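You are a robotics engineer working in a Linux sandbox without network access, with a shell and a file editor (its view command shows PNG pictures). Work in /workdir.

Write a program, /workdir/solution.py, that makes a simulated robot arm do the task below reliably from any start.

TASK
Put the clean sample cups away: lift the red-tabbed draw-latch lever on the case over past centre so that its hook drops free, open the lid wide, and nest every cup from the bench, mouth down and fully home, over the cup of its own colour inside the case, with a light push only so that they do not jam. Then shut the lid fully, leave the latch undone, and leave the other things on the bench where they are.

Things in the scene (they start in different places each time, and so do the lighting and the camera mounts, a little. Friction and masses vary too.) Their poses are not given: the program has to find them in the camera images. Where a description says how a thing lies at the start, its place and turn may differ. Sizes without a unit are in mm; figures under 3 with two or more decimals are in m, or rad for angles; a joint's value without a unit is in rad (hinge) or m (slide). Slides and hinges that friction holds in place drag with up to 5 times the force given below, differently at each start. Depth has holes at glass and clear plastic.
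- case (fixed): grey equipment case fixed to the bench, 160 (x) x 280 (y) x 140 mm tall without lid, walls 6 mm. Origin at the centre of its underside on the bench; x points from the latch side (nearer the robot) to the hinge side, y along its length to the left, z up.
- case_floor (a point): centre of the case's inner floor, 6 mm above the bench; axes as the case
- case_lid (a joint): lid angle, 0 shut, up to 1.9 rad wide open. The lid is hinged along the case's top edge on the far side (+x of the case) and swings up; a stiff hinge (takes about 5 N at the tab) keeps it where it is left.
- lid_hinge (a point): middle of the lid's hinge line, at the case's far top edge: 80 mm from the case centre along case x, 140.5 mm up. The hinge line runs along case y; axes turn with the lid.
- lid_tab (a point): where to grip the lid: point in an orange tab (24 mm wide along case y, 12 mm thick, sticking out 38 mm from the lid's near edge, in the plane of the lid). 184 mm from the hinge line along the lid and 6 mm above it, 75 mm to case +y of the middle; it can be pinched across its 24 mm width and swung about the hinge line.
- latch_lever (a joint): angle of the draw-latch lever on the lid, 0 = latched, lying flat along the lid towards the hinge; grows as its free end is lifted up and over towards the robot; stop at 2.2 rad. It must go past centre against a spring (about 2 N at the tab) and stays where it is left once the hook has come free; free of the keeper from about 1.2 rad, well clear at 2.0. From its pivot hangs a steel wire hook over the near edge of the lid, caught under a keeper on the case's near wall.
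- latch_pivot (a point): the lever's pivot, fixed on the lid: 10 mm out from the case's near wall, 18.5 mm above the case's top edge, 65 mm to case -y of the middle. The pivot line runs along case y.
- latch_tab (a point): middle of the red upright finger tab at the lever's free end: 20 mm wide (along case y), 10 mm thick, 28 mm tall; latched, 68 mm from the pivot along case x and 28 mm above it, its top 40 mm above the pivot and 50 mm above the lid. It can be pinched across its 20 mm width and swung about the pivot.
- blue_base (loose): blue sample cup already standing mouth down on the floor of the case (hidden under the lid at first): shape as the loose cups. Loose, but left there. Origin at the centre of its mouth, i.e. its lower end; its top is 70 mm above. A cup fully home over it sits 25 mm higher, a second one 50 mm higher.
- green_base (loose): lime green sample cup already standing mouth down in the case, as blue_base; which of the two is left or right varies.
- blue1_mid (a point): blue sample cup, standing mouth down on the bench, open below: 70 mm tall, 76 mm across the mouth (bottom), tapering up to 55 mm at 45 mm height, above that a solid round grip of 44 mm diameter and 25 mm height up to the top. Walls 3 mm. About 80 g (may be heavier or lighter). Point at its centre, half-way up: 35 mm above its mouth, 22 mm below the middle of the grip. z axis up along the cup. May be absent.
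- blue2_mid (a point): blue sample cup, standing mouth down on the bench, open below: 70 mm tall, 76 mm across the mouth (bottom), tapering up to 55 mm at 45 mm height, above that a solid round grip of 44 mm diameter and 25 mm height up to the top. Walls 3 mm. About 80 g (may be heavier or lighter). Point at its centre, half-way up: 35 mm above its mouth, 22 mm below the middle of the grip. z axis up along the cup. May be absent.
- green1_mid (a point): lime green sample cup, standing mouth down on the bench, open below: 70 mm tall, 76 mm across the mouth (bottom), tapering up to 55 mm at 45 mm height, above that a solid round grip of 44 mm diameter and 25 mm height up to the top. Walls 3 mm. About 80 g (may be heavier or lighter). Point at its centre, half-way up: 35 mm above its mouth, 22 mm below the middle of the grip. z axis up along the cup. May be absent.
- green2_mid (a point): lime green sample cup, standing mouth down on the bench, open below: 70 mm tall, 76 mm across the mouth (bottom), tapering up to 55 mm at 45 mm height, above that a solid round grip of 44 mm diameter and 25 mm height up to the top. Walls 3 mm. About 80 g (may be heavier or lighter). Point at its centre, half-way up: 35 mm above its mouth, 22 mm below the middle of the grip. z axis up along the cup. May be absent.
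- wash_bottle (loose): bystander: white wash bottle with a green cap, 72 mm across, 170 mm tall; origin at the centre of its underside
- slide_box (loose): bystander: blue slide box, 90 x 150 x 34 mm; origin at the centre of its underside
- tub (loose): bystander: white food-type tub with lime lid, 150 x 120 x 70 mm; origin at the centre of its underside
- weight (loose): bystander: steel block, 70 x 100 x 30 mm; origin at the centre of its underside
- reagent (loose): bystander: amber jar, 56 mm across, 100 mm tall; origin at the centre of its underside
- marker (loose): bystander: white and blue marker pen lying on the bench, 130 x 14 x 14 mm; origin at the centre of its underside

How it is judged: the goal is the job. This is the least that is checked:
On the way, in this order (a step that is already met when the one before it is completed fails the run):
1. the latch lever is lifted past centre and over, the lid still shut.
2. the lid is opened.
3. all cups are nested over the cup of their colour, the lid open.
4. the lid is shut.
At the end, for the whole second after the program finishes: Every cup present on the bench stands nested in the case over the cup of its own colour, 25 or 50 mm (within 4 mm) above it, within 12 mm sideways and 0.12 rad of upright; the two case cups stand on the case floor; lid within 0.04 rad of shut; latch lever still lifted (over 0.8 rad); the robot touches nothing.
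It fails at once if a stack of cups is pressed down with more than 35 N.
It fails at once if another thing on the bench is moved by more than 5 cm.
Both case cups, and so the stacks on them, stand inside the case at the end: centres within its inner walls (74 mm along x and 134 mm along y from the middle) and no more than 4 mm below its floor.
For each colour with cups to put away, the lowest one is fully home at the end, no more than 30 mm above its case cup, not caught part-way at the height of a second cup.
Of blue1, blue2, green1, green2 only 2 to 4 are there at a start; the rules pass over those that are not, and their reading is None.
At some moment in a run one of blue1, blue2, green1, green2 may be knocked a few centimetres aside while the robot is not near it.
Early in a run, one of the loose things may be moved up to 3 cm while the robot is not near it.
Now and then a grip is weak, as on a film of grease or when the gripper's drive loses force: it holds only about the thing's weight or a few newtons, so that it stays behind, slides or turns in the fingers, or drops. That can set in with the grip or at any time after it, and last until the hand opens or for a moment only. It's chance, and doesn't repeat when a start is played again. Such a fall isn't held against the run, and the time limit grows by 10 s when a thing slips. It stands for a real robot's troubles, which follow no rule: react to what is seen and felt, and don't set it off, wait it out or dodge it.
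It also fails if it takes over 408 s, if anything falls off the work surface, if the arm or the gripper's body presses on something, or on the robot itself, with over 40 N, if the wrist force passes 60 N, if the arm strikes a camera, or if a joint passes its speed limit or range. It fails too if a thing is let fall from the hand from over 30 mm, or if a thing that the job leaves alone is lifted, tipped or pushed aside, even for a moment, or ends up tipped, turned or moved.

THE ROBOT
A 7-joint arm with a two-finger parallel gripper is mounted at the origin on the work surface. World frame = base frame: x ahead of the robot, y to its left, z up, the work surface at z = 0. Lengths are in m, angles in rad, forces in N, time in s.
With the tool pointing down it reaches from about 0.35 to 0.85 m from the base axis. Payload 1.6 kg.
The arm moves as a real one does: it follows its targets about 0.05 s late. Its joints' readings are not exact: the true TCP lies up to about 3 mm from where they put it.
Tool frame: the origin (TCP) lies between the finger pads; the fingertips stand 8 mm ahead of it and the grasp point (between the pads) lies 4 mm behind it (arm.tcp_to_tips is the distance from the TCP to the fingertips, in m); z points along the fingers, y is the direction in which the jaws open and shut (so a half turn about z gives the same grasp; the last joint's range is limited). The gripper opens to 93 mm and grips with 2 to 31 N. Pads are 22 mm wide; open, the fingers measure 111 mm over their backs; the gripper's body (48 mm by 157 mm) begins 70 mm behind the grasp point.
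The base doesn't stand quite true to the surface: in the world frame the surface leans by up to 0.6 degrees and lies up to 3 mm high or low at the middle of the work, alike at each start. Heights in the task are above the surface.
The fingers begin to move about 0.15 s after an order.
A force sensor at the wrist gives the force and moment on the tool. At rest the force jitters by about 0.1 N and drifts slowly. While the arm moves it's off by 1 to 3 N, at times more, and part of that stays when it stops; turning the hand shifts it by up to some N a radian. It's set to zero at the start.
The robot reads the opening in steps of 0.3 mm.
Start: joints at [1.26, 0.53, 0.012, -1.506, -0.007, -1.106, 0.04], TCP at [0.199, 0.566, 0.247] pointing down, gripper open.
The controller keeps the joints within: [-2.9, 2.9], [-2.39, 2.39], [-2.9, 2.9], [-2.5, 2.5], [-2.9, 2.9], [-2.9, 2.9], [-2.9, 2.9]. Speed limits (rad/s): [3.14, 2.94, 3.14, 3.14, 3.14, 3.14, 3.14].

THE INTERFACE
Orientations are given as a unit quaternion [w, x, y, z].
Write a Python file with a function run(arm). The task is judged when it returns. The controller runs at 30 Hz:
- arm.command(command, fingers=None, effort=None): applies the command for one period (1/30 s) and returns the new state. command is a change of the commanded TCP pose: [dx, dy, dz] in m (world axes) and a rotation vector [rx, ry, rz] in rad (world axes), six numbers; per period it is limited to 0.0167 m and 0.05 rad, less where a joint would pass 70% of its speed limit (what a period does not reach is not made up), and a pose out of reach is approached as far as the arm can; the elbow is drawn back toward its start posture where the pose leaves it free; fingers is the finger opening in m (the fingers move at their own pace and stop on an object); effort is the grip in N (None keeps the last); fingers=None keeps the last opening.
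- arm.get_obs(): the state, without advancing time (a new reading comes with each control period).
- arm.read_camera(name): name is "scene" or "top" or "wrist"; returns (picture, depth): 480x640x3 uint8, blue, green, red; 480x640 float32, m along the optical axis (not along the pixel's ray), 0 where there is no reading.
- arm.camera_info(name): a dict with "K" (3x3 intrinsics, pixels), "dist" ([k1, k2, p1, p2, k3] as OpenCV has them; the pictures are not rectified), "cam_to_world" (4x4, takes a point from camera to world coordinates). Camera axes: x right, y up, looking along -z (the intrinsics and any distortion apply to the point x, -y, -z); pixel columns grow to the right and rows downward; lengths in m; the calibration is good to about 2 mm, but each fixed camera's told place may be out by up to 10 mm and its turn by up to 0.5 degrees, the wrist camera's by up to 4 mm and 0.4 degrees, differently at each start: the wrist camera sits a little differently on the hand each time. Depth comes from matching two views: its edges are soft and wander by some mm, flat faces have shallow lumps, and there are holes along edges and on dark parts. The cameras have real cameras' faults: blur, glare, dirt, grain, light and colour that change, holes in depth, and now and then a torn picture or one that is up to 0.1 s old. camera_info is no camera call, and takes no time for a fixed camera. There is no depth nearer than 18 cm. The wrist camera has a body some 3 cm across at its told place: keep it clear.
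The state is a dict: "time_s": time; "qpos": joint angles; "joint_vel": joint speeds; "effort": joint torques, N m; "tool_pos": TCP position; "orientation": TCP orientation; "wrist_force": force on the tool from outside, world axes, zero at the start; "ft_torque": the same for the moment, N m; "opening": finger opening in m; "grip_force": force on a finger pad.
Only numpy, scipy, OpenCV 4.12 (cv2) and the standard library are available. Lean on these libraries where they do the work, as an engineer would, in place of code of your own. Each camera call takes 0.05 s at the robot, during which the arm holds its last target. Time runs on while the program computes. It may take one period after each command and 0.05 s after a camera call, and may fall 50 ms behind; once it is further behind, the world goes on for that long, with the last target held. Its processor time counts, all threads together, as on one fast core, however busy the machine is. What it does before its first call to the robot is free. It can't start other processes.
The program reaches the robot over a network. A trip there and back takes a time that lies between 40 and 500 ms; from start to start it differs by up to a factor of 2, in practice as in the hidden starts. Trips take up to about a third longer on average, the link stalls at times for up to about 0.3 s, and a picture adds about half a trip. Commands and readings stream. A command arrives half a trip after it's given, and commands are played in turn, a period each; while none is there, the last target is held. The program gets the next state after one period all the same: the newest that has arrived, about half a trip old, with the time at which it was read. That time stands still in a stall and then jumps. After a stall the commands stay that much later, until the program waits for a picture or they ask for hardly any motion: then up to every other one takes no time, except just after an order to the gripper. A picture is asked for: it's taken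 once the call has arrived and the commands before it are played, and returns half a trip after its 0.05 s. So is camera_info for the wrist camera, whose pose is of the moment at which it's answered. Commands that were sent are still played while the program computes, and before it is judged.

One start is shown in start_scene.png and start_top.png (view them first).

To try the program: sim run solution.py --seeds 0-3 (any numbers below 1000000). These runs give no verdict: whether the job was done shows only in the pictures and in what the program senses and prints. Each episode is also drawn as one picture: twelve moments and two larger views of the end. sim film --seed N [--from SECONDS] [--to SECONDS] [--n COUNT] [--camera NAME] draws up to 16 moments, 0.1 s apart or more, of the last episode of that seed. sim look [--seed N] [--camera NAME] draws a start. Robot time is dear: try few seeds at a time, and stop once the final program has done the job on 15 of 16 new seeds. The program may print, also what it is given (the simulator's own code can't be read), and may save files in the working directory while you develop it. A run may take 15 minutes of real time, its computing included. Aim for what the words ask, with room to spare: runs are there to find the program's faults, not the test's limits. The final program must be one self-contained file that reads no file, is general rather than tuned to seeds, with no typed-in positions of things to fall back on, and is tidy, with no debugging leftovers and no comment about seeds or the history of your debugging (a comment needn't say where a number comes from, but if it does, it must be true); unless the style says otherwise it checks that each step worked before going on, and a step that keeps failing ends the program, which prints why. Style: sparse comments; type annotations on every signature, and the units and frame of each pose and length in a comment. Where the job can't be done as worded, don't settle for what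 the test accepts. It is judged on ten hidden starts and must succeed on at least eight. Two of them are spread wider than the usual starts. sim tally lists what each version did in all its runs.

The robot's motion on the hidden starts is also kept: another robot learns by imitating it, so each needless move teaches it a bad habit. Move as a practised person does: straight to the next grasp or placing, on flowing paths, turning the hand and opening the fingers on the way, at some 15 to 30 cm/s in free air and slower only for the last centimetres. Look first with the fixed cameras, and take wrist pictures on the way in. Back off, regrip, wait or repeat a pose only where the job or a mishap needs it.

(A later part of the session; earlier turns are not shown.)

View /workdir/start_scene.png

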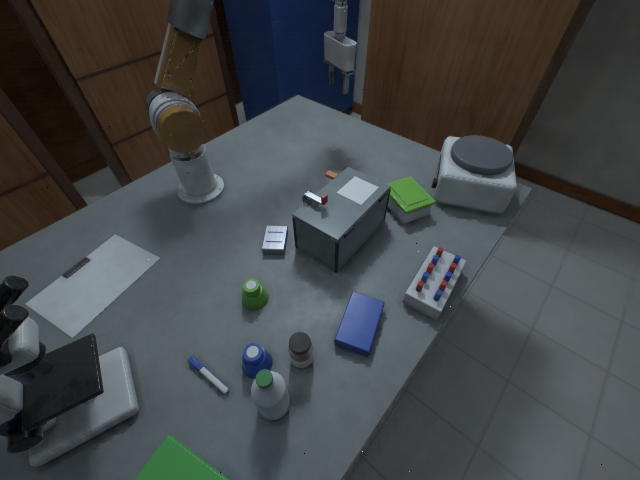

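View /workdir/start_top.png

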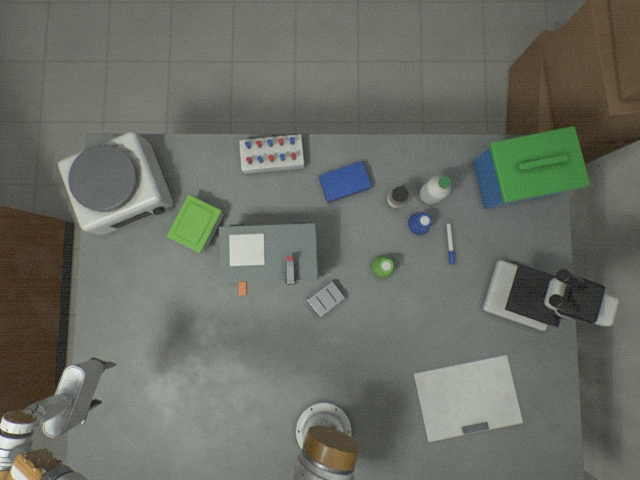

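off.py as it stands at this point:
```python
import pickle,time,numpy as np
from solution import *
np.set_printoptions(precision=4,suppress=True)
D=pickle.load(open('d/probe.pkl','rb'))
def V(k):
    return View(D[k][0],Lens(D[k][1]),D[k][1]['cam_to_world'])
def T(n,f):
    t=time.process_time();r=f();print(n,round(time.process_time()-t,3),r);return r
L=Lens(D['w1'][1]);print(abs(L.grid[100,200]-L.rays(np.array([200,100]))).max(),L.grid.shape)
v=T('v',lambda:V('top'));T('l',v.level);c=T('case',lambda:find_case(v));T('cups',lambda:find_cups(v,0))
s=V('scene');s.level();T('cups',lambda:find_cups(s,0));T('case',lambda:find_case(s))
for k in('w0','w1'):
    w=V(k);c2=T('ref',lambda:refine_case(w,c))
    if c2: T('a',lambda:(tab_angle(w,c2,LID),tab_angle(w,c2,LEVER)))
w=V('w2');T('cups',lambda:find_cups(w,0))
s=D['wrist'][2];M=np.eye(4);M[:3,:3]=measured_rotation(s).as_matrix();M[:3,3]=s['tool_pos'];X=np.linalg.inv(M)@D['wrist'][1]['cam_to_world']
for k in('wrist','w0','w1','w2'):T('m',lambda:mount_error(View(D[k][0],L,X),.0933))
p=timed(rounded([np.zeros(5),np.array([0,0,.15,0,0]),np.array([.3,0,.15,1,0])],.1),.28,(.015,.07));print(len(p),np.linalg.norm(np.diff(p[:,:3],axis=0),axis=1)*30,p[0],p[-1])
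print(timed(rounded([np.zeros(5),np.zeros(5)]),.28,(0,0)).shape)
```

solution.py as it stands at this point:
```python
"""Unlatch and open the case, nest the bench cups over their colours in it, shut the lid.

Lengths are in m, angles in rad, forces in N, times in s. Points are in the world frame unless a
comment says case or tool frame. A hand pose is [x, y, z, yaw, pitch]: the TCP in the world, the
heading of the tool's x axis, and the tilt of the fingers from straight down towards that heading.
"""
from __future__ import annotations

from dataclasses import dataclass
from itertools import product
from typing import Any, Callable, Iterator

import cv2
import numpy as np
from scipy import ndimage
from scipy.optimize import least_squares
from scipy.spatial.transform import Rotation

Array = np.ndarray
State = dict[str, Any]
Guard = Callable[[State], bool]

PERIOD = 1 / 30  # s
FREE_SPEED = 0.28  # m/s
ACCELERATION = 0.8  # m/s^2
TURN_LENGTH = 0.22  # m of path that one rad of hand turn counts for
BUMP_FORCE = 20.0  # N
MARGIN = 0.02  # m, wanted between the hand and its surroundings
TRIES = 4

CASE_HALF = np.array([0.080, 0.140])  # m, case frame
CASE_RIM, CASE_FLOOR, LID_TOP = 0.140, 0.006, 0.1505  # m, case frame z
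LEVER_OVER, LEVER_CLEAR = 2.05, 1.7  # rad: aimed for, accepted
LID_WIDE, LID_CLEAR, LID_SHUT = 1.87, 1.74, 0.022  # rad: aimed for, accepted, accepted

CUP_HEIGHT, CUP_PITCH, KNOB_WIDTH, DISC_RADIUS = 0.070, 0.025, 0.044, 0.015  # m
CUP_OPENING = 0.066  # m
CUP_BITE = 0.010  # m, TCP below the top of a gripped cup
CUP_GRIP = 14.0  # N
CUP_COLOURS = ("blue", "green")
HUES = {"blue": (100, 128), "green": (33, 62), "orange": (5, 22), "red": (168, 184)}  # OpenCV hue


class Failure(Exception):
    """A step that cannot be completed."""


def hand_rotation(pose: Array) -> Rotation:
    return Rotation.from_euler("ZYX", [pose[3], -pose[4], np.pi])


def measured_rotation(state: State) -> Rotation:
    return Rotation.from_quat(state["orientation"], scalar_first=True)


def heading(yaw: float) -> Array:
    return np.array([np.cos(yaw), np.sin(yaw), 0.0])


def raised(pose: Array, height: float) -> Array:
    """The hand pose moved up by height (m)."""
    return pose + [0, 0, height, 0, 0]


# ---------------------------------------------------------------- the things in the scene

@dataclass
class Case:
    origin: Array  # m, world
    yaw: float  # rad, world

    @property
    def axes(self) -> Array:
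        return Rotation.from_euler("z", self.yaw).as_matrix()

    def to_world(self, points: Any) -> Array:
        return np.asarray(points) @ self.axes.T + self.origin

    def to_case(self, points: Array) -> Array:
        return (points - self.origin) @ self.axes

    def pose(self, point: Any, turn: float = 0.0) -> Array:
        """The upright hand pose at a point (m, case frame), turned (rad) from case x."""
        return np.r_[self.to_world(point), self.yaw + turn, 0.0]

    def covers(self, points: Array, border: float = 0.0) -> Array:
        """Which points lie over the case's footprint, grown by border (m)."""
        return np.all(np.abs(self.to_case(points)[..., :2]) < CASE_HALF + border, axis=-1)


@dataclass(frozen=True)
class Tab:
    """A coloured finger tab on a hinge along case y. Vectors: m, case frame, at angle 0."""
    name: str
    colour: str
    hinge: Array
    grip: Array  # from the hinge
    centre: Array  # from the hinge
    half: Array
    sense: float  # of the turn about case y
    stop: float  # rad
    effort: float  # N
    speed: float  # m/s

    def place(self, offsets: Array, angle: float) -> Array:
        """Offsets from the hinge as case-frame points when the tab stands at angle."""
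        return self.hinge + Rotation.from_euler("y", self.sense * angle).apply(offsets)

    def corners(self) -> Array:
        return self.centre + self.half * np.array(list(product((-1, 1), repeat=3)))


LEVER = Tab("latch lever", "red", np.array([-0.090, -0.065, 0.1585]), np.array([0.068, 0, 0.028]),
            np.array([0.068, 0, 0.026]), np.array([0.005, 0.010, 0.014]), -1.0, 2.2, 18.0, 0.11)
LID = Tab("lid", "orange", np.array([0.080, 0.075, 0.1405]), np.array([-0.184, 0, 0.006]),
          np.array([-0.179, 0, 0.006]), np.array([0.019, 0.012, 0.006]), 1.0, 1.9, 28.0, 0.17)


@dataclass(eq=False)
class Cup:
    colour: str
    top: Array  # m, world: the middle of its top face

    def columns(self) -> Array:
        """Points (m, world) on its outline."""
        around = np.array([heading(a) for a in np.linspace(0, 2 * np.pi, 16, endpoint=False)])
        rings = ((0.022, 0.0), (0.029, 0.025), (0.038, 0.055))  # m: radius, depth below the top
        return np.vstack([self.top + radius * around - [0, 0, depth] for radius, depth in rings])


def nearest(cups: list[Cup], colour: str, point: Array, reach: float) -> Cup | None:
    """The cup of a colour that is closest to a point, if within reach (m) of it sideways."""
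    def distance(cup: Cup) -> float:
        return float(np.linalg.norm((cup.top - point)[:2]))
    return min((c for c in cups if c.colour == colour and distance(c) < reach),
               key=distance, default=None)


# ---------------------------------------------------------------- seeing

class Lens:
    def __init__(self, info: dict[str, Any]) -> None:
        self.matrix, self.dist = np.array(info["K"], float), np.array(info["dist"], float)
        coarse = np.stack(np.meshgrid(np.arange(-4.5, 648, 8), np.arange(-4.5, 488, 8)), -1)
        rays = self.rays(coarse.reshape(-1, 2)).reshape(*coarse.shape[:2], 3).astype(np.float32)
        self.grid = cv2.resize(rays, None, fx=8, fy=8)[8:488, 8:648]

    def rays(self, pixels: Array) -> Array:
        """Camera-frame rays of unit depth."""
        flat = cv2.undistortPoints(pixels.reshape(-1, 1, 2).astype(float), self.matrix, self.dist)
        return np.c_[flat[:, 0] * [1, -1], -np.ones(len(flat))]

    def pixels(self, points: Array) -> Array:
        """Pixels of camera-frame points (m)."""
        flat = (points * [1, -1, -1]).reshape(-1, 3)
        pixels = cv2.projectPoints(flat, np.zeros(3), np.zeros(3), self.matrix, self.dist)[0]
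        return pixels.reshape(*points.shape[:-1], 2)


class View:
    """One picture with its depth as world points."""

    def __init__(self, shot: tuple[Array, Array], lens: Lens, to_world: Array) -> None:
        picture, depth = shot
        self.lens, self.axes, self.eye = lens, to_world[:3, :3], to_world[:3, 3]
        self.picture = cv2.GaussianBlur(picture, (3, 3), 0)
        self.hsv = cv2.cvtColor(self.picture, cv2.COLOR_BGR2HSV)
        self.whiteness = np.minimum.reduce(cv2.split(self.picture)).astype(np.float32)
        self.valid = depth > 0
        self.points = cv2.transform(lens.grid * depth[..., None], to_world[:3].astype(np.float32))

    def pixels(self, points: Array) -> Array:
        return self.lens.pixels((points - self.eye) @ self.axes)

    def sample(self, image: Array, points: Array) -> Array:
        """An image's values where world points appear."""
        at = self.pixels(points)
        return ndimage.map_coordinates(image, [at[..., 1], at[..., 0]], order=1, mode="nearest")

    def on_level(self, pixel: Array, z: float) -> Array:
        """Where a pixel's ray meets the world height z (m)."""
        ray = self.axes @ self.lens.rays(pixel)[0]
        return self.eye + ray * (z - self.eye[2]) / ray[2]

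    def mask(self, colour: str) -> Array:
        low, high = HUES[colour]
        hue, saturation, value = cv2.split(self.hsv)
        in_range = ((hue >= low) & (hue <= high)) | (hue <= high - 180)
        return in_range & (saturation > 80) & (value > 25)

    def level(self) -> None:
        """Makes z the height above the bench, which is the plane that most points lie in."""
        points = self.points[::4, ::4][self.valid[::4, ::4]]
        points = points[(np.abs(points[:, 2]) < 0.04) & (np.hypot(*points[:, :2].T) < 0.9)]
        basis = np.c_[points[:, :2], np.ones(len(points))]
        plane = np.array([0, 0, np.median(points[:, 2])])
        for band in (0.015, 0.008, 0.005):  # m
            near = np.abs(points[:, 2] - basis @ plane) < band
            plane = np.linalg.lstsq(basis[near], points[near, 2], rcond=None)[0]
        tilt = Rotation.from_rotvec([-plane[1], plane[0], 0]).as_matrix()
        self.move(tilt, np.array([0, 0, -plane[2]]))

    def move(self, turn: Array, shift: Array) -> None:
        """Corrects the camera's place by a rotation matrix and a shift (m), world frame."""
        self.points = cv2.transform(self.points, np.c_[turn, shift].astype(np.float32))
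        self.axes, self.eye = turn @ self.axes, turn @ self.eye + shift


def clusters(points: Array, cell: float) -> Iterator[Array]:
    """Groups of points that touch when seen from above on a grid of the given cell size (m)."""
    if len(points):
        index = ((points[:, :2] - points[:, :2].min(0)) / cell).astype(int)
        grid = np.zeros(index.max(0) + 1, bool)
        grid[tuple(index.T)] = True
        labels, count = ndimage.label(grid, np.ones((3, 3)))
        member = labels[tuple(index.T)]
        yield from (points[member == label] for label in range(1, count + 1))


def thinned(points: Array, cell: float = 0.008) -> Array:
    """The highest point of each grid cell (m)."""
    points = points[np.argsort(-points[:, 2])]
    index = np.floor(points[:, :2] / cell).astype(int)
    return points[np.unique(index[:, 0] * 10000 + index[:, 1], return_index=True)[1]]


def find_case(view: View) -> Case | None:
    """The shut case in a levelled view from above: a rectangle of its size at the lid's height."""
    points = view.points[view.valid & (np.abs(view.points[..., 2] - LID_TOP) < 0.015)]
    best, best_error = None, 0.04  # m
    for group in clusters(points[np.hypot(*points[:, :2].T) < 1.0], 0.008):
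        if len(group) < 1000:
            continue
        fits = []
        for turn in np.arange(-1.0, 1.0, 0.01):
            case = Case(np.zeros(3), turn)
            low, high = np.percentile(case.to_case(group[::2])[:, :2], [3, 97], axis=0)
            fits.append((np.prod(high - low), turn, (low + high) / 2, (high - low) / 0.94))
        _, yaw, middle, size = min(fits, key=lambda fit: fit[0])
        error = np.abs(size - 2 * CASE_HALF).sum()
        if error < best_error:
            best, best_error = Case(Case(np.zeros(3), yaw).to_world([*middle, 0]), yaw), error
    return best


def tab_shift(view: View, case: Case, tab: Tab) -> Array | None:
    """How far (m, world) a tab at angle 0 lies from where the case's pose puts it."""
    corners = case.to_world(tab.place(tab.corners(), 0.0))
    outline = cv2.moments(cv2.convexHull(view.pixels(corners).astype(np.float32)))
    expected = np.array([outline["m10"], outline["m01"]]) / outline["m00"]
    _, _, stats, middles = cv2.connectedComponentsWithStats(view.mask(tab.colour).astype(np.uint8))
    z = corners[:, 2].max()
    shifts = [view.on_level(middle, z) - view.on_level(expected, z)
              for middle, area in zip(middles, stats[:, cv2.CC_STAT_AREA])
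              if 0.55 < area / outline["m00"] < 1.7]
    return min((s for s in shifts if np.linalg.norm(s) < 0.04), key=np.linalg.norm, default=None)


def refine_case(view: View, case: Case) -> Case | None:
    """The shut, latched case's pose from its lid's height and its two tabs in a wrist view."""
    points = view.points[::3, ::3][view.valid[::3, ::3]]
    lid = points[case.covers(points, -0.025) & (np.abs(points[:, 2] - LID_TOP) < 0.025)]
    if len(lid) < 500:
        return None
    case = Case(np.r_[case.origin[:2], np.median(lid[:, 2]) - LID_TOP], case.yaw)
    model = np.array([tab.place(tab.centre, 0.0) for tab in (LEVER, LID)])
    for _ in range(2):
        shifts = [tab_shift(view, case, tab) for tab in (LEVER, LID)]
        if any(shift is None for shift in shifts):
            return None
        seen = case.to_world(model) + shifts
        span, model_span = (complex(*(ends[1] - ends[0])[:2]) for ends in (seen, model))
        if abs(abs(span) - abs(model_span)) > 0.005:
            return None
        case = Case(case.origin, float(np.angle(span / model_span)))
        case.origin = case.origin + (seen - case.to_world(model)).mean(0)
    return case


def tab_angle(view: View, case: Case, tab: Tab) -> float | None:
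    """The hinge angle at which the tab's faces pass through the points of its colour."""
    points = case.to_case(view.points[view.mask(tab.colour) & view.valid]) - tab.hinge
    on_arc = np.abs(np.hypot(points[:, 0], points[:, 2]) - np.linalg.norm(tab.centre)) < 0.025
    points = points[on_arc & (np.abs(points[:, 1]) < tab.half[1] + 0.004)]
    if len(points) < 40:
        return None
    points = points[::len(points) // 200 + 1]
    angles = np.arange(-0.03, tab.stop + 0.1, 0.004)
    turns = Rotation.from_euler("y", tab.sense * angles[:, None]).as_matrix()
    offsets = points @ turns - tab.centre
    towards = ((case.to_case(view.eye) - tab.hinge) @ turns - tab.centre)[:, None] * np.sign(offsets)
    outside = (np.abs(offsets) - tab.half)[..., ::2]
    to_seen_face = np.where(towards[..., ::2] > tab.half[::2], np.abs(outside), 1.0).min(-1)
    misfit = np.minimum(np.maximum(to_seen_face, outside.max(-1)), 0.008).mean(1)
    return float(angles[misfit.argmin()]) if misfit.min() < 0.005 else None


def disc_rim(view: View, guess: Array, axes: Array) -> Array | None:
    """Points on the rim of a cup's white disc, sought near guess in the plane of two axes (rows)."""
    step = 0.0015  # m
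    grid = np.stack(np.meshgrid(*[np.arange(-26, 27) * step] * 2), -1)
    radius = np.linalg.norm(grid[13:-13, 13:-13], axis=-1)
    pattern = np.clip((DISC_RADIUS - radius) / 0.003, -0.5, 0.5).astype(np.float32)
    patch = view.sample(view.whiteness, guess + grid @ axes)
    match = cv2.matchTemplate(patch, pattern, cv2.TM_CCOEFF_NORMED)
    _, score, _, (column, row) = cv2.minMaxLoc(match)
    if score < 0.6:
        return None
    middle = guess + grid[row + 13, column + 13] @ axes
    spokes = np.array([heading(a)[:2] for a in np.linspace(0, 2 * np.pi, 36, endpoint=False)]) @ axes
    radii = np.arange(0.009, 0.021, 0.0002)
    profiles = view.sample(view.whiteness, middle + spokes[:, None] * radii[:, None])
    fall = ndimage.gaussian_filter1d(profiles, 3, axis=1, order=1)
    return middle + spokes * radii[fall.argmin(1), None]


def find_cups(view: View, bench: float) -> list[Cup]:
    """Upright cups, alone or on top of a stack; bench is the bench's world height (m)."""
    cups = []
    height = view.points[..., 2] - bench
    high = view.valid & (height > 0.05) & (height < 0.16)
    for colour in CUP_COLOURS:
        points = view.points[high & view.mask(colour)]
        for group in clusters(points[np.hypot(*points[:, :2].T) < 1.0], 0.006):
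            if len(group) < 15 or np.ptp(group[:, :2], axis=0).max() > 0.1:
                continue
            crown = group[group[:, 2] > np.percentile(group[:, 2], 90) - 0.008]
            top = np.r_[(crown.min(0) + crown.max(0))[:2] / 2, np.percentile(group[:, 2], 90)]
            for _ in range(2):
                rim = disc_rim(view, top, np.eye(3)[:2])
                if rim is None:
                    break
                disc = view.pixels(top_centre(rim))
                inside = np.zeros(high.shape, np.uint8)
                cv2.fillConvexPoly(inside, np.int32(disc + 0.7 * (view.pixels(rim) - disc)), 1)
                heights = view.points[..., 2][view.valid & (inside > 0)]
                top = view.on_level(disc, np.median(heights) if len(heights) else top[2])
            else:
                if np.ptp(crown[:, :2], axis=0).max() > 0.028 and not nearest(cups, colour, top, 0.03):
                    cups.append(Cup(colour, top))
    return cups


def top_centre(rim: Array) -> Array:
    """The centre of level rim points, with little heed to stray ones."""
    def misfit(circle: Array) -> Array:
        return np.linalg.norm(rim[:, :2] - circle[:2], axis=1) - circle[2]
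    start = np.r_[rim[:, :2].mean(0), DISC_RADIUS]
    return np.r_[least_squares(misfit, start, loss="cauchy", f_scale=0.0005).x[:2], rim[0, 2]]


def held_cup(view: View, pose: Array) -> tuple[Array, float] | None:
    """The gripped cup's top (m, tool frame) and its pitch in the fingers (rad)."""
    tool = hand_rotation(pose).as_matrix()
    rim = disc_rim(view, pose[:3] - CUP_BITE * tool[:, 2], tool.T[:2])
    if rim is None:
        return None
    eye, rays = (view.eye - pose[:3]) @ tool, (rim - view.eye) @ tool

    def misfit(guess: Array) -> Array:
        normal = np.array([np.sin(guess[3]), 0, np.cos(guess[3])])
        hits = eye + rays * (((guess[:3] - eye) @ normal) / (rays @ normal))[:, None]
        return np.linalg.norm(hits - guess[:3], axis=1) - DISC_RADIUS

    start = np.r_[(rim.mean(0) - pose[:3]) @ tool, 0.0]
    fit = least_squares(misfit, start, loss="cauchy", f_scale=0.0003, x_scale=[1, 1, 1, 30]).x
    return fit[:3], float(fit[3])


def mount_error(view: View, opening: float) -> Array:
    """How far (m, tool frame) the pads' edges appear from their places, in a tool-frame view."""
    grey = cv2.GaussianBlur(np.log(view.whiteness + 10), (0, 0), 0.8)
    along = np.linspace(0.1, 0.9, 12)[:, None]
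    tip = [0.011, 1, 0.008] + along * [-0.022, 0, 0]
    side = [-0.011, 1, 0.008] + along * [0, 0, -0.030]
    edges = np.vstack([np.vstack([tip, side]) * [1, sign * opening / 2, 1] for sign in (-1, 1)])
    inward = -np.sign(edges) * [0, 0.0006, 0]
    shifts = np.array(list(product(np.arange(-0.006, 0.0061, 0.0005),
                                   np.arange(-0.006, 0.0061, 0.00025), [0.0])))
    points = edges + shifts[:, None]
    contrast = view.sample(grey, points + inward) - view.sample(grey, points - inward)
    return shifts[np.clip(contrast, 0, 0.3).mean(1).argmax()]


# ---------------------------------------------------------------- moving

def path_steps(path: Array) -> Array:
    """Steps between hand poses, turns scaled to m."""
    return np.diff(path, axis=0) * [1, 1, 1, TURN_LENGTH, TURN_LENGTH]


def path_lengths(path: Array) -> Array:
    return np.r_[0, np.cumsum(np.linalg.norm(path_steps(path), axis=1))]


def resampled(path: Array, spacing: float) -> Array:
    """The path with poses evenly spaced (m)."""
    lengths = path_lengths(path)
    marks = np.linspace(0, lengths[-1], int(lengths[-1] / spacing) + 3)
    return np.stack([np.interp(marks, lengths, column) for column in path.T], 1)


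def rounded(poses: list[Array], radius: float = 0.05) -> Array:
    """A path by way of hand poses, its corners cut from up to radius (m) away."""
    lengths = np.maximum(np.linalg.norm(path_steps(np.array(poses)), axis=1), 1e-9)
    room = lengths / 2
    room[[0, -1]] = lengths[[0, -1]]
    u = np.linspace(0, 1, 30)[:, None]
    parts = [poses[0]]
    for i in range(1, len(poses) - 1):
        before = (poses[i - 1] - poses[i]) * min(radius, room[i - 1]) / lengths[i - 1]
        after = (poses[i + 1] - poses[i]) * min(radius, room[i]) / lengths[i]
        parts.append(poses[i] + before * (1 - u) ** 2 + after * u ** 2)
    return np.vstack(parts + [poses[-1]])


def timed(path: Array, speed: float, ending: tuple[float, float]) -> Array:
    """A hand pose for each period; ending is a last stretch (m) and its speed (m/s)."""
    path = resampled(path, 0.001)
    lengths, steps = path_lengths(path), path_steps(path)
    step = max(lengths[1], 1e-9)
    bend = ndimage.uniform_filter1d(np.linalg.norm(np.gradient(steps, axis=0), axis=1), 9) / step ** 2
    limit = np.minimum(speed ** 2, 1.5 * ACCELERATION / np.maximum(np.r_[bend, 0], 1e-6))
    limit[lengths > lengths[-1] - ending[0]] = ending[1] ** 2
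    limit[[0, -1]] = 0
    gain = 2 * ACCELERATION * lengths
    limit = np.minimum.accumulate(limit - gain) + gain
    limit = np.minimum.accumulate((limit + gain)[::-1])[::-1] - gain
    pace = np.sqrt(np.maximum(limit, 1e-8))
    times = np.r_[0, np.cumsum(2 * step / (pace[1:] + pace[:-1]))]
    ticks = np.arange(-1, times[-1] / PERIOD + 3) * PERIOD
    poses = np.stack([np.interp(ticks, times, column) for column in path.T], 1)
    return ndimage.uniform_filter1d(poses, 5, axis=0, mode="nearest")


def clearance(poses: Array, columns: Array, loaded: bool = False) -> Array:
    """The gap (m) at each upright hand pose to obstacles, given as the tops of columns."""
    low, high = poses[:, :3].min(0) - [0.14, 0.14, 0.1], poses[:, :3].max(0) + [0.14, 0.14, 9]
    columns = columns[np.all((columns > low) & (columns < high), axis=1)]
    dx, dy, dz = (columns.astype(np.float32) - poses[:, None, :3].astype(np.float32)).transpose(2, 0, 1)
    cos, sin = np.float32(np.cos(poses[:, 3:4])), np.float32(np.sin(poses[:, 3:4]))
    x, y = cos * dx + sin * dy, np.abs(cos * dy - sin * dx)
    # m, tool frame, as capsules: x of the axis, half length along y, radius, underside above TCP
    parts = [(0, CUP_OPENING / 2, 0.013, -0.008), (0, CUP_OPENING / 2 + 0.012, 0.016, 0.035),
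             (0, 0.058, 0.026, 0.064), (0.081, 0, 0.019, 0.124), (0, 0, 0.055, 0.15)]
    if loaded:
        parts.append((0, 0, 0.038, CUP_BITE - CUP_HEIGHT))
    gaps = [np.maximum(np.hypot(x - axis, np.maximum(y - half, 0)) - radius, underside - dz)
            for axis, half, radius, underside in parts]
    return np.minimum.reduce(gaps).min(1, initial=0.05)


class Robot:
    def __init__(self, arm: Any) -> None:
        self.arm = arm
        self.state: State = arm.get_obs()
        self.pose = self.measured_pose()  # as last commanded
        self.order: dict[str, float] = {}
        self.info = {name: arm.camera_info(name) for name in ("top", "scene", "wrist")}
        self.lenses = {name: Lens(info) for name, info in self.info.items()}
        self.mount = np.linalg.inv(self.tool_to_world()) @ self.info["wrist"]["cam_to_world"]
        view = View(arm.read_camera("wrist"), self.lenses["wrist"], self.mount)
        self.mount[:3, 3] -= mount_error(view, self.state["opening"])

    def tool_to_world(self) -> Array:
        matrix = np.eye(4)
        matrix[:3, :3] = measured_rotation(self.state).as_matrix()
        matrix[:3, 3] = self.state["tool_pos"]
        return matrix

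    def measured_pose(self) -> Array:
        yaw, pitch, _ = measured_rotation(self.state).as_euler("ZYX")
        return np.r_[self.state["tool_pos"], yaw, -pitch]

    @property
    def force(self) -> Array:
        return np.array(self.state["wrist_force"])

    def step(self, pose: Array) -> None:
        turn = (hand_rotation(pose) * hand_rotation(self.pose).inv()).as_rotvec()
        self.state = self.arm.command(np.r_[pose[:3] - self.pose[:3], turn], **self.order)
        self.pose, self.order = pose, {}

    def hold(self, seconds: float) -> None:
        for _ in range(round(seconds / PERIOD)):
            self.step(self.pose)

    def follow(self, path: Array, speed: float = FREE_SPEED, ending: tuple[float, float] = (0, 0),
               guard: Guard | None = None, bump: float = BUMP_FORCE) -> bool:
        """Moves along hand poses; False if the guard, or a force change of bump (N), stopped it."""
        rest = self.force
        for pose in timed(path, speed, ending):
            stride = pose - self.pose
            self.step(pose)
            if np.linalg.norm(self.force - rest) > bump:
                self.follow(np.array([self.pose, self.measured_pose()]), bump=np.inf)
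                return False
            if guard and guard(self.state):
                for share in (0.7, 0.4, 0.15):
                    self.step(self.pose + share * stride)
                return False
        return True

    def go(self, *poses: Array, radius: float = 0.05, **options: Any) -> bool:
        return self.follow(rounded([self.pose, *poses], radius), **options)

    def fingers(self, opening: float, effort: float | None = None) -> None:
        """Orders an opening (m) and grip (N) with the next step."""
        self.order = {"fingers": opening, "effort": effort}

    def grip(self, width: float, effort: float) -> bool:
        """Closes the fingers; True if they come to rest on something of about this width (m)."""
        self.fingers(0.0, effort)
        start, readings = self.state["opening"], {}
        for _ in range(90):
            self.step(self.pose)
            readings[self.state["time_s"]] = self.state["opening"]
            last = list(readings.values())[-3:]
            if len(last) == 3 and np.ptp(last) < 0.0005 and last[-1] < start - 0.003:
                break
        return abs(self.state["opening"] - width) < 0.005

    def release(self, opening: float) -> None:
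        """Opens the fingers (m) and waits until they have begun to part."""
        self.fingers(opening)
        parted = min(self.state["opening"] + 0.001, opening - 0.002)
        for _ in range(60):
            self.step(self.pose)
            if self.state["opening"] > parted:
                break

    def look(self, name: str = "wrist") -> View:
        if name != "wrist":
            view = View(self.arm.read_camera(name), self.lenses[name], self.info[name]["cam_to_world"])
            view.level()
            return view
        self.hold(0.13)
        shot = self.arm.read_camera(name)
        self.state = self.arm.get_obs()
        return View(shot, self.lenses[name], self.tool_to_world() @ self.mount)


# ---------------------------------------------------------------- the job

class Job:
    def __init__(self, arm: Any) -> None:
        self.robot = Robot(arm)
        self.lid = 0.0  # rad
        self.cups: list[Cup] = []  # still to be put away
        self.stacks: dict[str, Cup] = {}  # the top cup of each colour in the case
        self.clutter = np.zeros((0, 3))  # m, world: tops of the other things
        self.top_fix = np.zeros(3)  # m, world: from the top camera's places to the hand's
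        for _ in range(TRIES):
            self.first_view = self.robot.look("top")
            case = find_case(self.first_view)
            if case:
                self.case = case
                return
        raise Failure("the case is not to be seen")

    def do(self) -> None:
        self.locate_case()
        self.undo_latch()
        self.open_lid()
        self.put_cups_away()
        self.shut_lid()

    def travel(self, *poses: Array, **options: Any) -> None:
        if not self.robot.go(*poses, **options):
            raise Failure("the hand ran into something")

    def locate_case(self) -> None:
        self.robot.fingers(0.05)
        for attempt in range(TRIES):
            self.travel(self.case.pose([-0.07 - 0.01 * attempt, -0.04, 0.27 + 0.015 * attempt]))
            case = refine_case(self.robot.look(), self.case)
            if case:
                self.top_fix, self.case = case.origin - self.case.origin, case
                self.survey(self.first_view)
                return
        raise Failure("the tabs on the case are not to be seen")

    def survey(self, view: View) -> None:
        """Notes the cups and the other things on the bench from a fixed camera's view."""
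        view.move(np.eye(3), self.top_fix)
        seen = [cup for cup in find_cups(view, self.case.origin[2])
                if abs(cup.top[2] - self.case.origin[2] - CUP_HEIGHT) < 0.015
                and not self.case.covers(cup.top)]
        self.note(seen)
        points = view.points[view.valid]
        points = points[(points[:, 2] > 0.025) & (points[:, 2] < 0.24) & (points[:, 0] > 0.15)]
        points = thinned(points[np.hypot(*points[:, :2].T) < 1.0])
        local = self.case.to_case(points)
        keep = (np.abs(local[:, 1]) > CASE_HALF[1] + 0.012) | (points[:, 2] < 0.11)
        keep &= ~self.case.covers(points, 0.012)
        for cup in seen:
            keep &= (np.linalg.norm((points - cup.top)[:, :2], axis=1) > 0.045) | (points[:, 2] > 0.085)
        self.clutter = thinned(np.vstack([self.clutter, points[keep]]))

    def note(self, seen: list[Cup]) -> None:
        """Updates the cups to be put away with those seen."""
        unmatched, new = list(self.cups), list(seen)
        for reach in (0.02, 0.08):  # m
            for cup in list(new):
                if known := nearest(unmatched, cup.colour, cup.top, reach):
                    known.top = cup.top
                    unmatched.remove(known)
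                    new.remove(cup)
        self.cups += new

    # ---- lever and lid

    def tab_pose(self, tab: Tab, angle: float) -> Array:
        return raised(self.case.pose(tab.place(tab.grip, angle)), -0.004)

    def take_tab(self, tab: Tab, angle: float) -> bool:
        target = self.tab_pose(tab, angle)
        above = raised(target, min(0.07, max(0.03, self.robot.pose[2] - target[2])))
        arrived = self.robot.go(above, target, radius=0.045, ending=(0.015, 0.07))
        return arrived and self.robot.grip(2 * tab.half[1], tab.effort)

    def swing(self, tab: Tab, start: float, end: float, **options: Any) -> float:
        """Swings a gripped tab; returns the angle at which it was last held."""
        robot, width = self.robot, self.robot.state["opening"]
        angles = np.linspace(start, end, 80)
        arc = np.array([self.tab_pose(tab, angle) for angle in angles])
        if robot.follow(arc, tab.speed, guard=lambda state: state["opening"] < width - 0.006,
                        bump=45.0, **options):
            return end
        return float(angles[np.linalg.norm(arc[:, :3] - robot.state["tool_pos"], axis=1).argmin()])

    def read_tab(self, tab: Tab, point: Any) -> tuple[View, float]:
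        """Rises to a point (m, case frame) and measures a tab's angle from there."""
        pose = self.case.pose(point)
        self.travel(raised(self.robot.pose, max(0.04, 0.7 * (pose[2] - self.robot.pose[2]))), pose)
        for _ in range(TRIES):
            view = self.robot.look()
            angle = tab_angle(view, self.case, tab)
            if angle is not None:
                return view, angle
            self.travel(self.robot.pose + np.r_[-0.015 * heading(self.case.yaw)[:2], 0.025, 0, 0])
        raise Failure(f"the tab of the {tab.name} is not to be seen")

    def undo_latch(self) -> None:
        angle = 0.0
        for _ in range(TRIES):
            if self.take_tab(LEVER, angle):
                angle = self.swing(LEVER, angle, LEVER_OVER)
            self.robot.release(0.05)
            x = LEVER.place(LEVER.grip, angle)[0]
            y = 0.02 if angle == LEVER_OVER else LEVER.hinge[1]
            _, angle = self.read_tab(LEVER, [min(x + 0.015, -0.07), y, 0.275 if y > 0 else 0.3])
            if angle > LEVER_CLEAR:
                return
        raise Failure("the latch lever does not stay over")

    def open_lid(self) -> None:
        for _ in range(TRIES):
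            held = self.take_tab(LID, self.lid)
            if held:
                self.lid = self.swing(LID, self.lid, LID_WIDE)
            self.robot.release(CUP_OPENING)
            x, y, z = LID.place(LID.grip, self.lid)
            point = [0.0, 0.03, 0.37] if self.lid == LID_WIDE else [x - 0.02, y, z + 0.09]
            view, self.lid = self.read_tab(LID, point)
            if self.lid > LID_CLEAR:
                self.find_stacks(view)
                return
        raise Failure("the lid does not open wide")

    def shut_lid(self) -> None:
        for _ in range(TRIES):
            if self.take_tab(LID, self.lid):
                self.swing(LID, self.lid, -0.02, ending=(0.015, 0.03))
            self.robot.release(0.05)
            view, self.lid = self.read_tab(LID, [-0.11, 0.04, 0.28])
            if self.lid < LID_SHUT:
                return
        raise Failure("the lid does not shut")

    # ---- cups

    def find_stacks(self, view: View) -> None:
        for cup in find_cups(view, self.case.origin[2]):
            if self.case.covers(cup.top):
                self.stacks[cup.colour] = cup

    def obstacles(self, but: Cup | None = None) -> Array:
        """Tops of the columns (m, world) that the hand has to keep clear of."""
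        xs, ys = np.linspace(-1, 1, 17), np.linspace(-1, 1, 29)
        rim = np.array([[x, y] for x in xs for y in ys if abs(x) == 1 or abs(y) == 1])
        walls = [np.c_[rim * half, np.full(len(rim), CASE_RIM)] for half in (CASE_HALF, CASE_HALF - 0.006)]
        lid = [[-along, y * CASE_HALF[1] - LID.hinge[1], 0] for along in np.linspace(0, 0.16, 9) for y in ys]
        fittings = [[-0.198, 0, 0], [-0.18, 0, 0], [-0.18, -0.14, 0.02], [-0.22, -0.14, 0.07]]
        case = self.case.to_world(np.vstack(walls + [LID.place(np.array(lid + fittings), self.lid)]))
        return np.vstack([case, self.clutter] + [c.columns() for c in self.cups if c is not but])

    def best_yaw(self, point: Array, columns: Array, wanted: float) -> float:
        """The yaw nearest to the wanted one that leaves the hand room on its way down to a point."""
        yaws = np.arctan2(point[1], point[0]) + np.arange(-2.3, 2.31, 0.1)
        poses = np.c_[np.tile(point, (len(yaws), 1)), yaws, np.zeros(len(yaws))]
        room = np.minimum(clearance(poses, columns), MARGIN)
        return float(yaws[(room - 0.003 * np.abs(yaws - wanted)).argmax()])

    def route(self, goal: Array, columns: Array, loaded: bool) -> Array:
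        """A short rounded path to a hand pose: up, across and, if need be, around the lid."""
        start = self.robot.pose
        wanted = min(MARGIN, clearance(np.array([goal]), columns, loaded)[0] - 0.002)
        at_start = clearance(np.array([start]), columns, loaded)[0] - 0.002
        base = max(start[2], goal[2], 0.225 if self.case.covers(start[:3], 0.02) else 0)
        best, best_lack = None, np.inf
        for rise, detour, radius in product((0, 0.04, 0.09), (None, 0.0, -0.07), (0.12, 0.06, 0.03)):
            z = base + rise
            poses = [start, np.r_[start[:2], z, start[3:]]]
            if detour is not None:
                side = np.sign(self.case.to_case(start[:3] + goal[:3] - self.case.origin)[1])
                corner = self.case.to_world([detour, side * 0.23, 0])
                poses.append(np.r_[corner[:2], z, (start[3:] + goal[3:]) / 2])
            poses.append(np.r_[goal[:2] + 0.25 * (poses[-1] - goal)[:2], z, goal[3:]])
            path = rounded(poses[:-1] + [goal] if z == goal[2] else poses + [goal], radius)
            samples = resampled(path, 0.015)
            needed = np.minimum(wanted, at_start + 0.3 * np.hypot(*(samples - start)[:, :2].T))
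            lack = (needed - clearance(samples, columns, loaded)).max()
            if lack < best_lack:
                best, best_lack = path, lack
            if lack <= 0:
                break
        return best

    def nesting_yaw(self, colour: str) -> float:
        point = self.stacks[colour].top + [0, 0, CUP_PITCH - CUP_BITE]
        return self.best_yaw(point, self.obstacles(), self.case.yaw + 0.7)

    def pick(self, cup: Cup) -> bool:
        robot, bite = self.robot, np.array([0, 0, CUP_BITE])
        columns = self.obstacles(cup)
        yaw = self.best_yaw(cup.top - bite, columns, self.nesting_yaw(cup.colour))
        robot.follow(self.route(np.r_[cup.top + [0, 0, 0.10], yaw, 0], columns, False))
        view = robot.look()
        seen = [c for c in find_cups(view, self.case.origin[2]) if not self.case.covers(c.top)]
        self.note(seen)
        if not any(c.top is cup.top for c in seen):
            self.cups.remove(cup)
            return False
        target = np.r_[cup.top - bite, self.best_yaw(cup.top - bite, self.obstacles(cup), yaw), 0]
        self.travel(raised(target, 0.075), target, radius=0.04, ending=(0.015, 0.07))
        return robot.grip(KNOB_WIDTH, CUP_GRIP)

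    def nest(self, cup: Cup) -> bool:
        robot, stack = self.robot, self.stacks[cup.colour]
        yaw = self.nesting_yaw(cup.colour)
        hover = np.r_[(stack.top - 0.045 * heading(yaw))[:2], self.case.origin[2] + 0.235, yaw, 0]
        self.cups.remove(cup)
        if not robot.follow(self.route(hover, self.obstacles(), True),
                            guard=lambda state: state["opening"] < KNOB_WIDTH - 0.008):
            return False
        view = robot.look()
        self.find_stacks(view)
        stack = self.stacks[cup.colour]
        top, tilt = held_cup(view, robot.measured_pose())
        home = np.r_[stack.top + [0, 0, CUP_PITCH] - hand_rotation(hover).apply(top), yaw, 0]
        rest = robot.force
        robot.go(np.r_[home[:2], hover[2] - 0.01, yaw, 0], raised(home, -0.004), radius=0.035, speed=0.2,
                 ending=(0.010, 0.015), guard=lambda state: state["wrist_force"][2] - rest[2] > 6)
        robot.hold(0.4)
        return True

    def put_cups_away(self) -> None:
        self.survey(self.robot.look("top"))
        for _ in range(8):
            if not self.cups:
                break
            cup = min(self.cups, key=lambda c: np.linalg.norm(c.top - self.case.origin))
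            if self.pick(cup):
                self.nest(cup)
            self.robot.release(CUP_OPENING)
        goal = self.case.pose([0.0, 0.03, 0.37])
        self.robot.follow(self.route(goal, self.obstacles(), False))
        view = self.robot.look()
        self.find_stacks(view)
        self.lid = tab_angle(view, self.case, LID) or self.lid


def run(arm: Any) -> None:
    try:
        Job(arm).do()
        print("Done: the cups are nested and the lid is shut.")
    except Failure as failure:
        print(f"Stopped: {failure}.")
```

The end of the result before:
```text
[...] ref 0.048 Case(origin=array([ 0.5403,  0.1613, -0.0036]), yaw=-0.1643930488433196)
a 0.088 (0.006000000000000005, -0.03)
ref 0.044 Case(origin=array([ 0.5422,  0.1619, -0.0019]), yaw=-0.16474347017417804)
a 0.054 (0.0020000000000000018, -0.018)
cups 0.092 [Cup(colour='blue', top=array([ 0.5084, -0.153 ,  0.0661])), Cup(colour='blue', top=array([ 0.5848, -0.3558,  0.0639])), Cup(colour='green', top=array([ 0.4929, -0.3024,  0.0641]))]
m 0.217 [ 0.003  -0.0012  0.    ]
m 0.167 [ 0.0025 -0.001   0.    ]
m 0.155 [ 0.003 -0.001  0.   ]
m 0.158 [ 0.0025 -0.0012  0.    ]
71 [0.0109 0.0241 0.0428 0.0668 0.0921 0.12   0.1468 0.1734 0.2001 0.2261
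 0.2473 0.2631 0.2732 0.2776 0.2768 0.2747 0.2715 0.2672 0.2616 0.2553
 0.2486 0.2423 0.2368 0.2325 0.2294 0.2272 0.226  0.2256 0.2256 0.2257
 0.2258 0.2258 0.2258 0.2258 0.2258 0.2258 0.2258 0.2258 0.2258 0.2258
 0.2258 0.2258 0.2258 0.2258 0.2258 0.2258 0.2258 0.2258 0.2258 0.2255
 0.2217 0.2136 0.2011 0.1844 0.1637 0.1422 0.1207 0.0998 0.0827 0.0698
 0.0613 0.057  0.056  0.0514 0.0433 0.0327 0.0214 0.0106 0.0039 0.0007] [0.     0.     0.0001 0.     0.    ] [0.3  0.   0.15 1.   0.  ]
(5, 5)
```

```bash
cd /workdir; python3 - <<'E'
s=open('solution.py').read()
a=s.index("        flat = (points * [1, -1, -1])"); b=s.index("class View:")
s=s[:a]+'''        # Written out because cv2.projectPoints also works out Jacobians, which takes too long.
        x, y = -points[..., 0] / points[..., 2], points[..., 1] / points[..., 2]
        k1, k2, p1, p2, k3 = self.dist
        r2 = x * x + y * y
        scale = 1 + r2 * (k1 + r2 * (k2 + r2 * k3)) + 2 * (p1 * y + p2 * x)
        bent = np.stack([x * scale + p2 * r2, y * scale + p1 * r2], -1)
        return bent * np.diag(self.matrix)[:2] + self.matrix[:2, 2]


'''+s[b:]
a=s.index("        fits = []"); b=s.index("        error = np.abs(size")
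s=s[:a]+'''        yaws = np.arange(-1.0, 1.0, 0.02)
        turns = Rotation.from_euler("z", yaws[:, None]).as_matrix()
        low, high = np.percentile((group[::len(group) // 600] @ turns)[..., :2], [3, 97], axis=1)
        i = np.prod(high - low, axis=1).argmin()
        size, middle = (high[i] - low[i]) / 0.94, (high[i] + low[i]) / 2
'''+s[b:]
s=s.replace("Case(Case(np.zeros(3), yaw).to_world([*middle, 0]), yaw), error","Case(turns[i] @ [*middle, 0], float(yaws[i])), error")
s=s.replace("np.minimum.reduce(cv2.split(self.picture)).astype(np.float32)","reduce(cv2.min, cv2.split(self.picture)).astype(np.float32)").replace("from itertools","from functools import reduce\nfrom itertools")
s=s.replace("def run(arm: Any) -> None:\n","def run(arm: Any) -> None:\n    cv2.setNumThreads(1)\n")
open('solution.py','w').write(s)
E
sed -i 's/^D=pickle/cv2.setNumThreads(1)\nD=pickle/' off.py
OMP_NUM_THREADS=1 python3 off.py | cut -c1-150 | head -16
cat > try.sh <<'E'
cat solution.py dbg.py > try.py; sim run try.py --seeds $1
E
time sh try.sh 4; cat d/e0*
```

```text
2.4613057423850115e-06 (480, 640, 3)
v 0.064 <solution.View object at 0x7f3ad1c2b0e0>
l 0.012 None
case 0.028 Case(origin=array([0.5336, 0.1588, 0.    ]), yaw=-0.15999999999999925)
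cups 0.224 [Cup(colour='blue', top=array([ 0.5045, -0.1687,  0.072 ])), Cup(colour='blue', top=array([ 0.5719, -0.3554,  0.0696])), Cup(colour='green'
cups 0.201 [Cup(colour='blue', top=array([ 0.506 , -0.1708,  0.07  ])), Cup(colour='blue', top=array([ 0.5742, -0.3567,  0.068 ])), Cup(colour='green'
case 0.029 Case(origin=array([0.5356, 0.1519, 0.    ]), yaw=-0.0999999999999992)
ref 0.017 Case(origin=array([ 0.5403,  0.1613, -0.0036]), yaw=-0.16442612433992437)
a 0.077 (0.006000000000000005, -0.03)
ref 0.02 Case(origin=array([ 0.5421,  0.1619, -0.0019]), yaw=-0.16478280931953182)
a 0.046 (0.0020000000000000018, -0.018)
cups 0.078 [Cup(colour='blue', top=array([ 0.5084, -0.153 ,  0.0661])), Cup(colour='blue', top=array([ 0.5848, -0.3558,  0.0639])), Cup(colour='green'
m 0.033 [ 0.003  -0.0012  0.    ]
m 0.037 [ 0.0025 -0.001   0.    ]
m 0.038 [ 0.003 -0.001  0.   ]
m 0.038 [ 0.0025 -0.0012  0.    ]
seed 4: ran (69.97 s, 0.23 s of it while the program computed)
  peaks (forces smoothed over 0.04 s; joint_speed as a share of its limit): {'wrist_N': 28.93, 'joint_speed': 0.4}
  printed:
    Done: the cups are nested and the lid is shut.
    d/r0_4156.pkl
seed 4 drawn, picture: /workdir/pics/film_2_4.png
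1 run
0.0-0.0 mount_error  -> [ 0.003  -0.0012  0.    ]
0.0-0.0 find_case  -> Case(origin=array([0.5344, 0.1611, 0.    ]), yaw=-0.13999999999999924)
4.3-4.3 refine_case  -> Case(origin=array([ 0.5387,  0.1598, -0.002 ]), yaw=-0.16539861695388328)
4.3-4.3 find_cups  -> (blue[ 0.5087 -0.1701  0.0694], blue[ 0.5759 -0.3558  0.0706], green[ 0.4848 -0.3034  0.0644], green[ 0.6908 -0.1032  0.0639])
5.5-6.1 grip (0.0200, 18.0000) -> True
4.3-6.1 take_tab (latch lever, 0.0000) -> True
6.1-7.8 swing (latch lever, 0.0000, 2.0500) -> 2.0500
9.8-9.8 tab_angle  -> 2.0260
10.9-11.6 grip (0.0240, 28.0000) -> True
9.8-11.6 take_tab (lid, 0.0000) -> True
11.6-14.0 swing (lid, 0.0000, 1.8700) -> 1.8700
16.2-16.2 tab_angle  -> 1.8820
16.2-16.2 find_cups  -> (blue[ 0.5013 -0.152   0.0596], blue[0.5332 0.1008 0.0694], green[0.5488 0.2209 0.0713])
16.2-16.2 find_cups  -> (blue[ 0.5006 -0.1541  0.0696], blue[0.5332 0.097  0.0706], blue[ 0.5761 -0.3565  0.0683], green[ 0.4849 -0.3042  0.0615], green[ 0.6904 -0.1031  0.0658])
16.2-16.2 best_yaw  -> 0.5827
16.2-16.2 best_yaw  -> 0.5518
19.8-19.8 find_cups  -> (green[ 0.6945 -0.1028  0.0661])
19.8-19.8 best_yaw  -> 0.5531
20.9-21.5 grip (0.0440, 14.0000) -> True
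16.2-21.5 pick (green[ 0.6945 -0.1028  0.0661]) -> True
21.5-21.5 best_yaw  -> 0.5827
24.6-24.6 find_cups  -> (blue[ 0.5021 -0.1545  0.0626], blue[0.534  0.0978 0.0723], green[0.5496 0.2178 0.0738])
24.6-24.6 held_cup  -> ([-0.0027 -0.0002 -0.0065], 0.0006)
21.5-26.9 nest (green[ 0.6945 -0.1028  0.0661]) -> True
27.4-27.4 best_yaw  -> 0.4811
27.4-27.4 best_yaw  -> 0.5013
30.2-30.2 find_cups  -> (blue[ 0.5046 -0.1563  0.0659], blue[ 0.5807 -0.3592  0.0638], green[ 0.489  -0.3056  0.0643])
30.2-30.2 best_yaw  -> 0.4997
31.2-31.8 grip (0.0440, 14.0000) -> True
27.4-31.8 pick (blue[ 0.5046 -0.1563  0.0659]) -> True
31.8-31.8 best_yaw  -> 0.4811
34.2-34.2 find_cups  -> (green[0.5523 0.2199 0.1   ])
34.2-34.2 held_cup  -> ([-0.0009 -0.0002 -0.0103], 0.0032)
31.8-36.5 nest (blue[ 0.5046 -0.1563  0.0659]) -> True
36.9-36.9 best_yaw  -> 0.5789
36.9-36.9 best_yaw  -> 0.5413
40.0-40.0 find_cups  -> (blue[ 0.5825 -0.3598  0.0656], green[ 0.4907 -0.3063  0.0661])
40.0-40.0 best_yaw  -> 0.5420
41.0-41.7 grip (0.0440, 14.0000) -> True
36.9-41.7 pick (green[ 0.4907 -0.3063  0.0661]) -> True
41.7-41.7 best_yaw  -> 0.5789
45.1-45.1 find_cups  -> (blue[0.5339 0.0996 0.0972])
45.1-45.1 held_cup  -> ([-0.0039 -0.0002 -0.0056], -0.0000)
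41.7-47.3 nest (green[ 0.4907 -0.3063  0.0661]) -> True
47.8-47.8 best_yaw  -> 0.4844
47.8-47.8 best_yaw  -> 0.4467
51.3-51.3 find_cups  -> (blue[ 0.5821 -0.3591  0.065 ])
51.3-51.3 best_yaw  -> 0.4473
52.3-52.9 grip (0.0440, 14.0000) -> True
47.8-52.9 pick (blue[ 0.5821 -0.3591  0.065 ]) -> True
52.9-52.9 best_yaw  -> 0.4844
56.1-56.1 find_cups  -> (green[0.554  0.222  0.1246])
56.1-56.1 held_cup  -> ([-0.0019 -0.0002 -0.0088], 0.0084)
52.9-58.3 nest (blue[ 0.5821 -0.3591  0.065 ]) -> True
61.5-61.5 find_cups  -> (blue[0.5342 0.1042 0.1217], green[0.5531 0.2249 0.1237])
61.5-61.5 tab_angle  -> 1.8740
62.8-63.5 grip (0.0240, 28.0000) -> True
61.5-63.5 take_tab (lid, 1.8740) -> True
63.5-66.3 swing (lid, 1.8740, -0.0200) -> -0.0200
68.5-68.5 tab_angle  -> -0.0020

real	4m9.208s
user	0m0.058s
sys	0m0.032s
```

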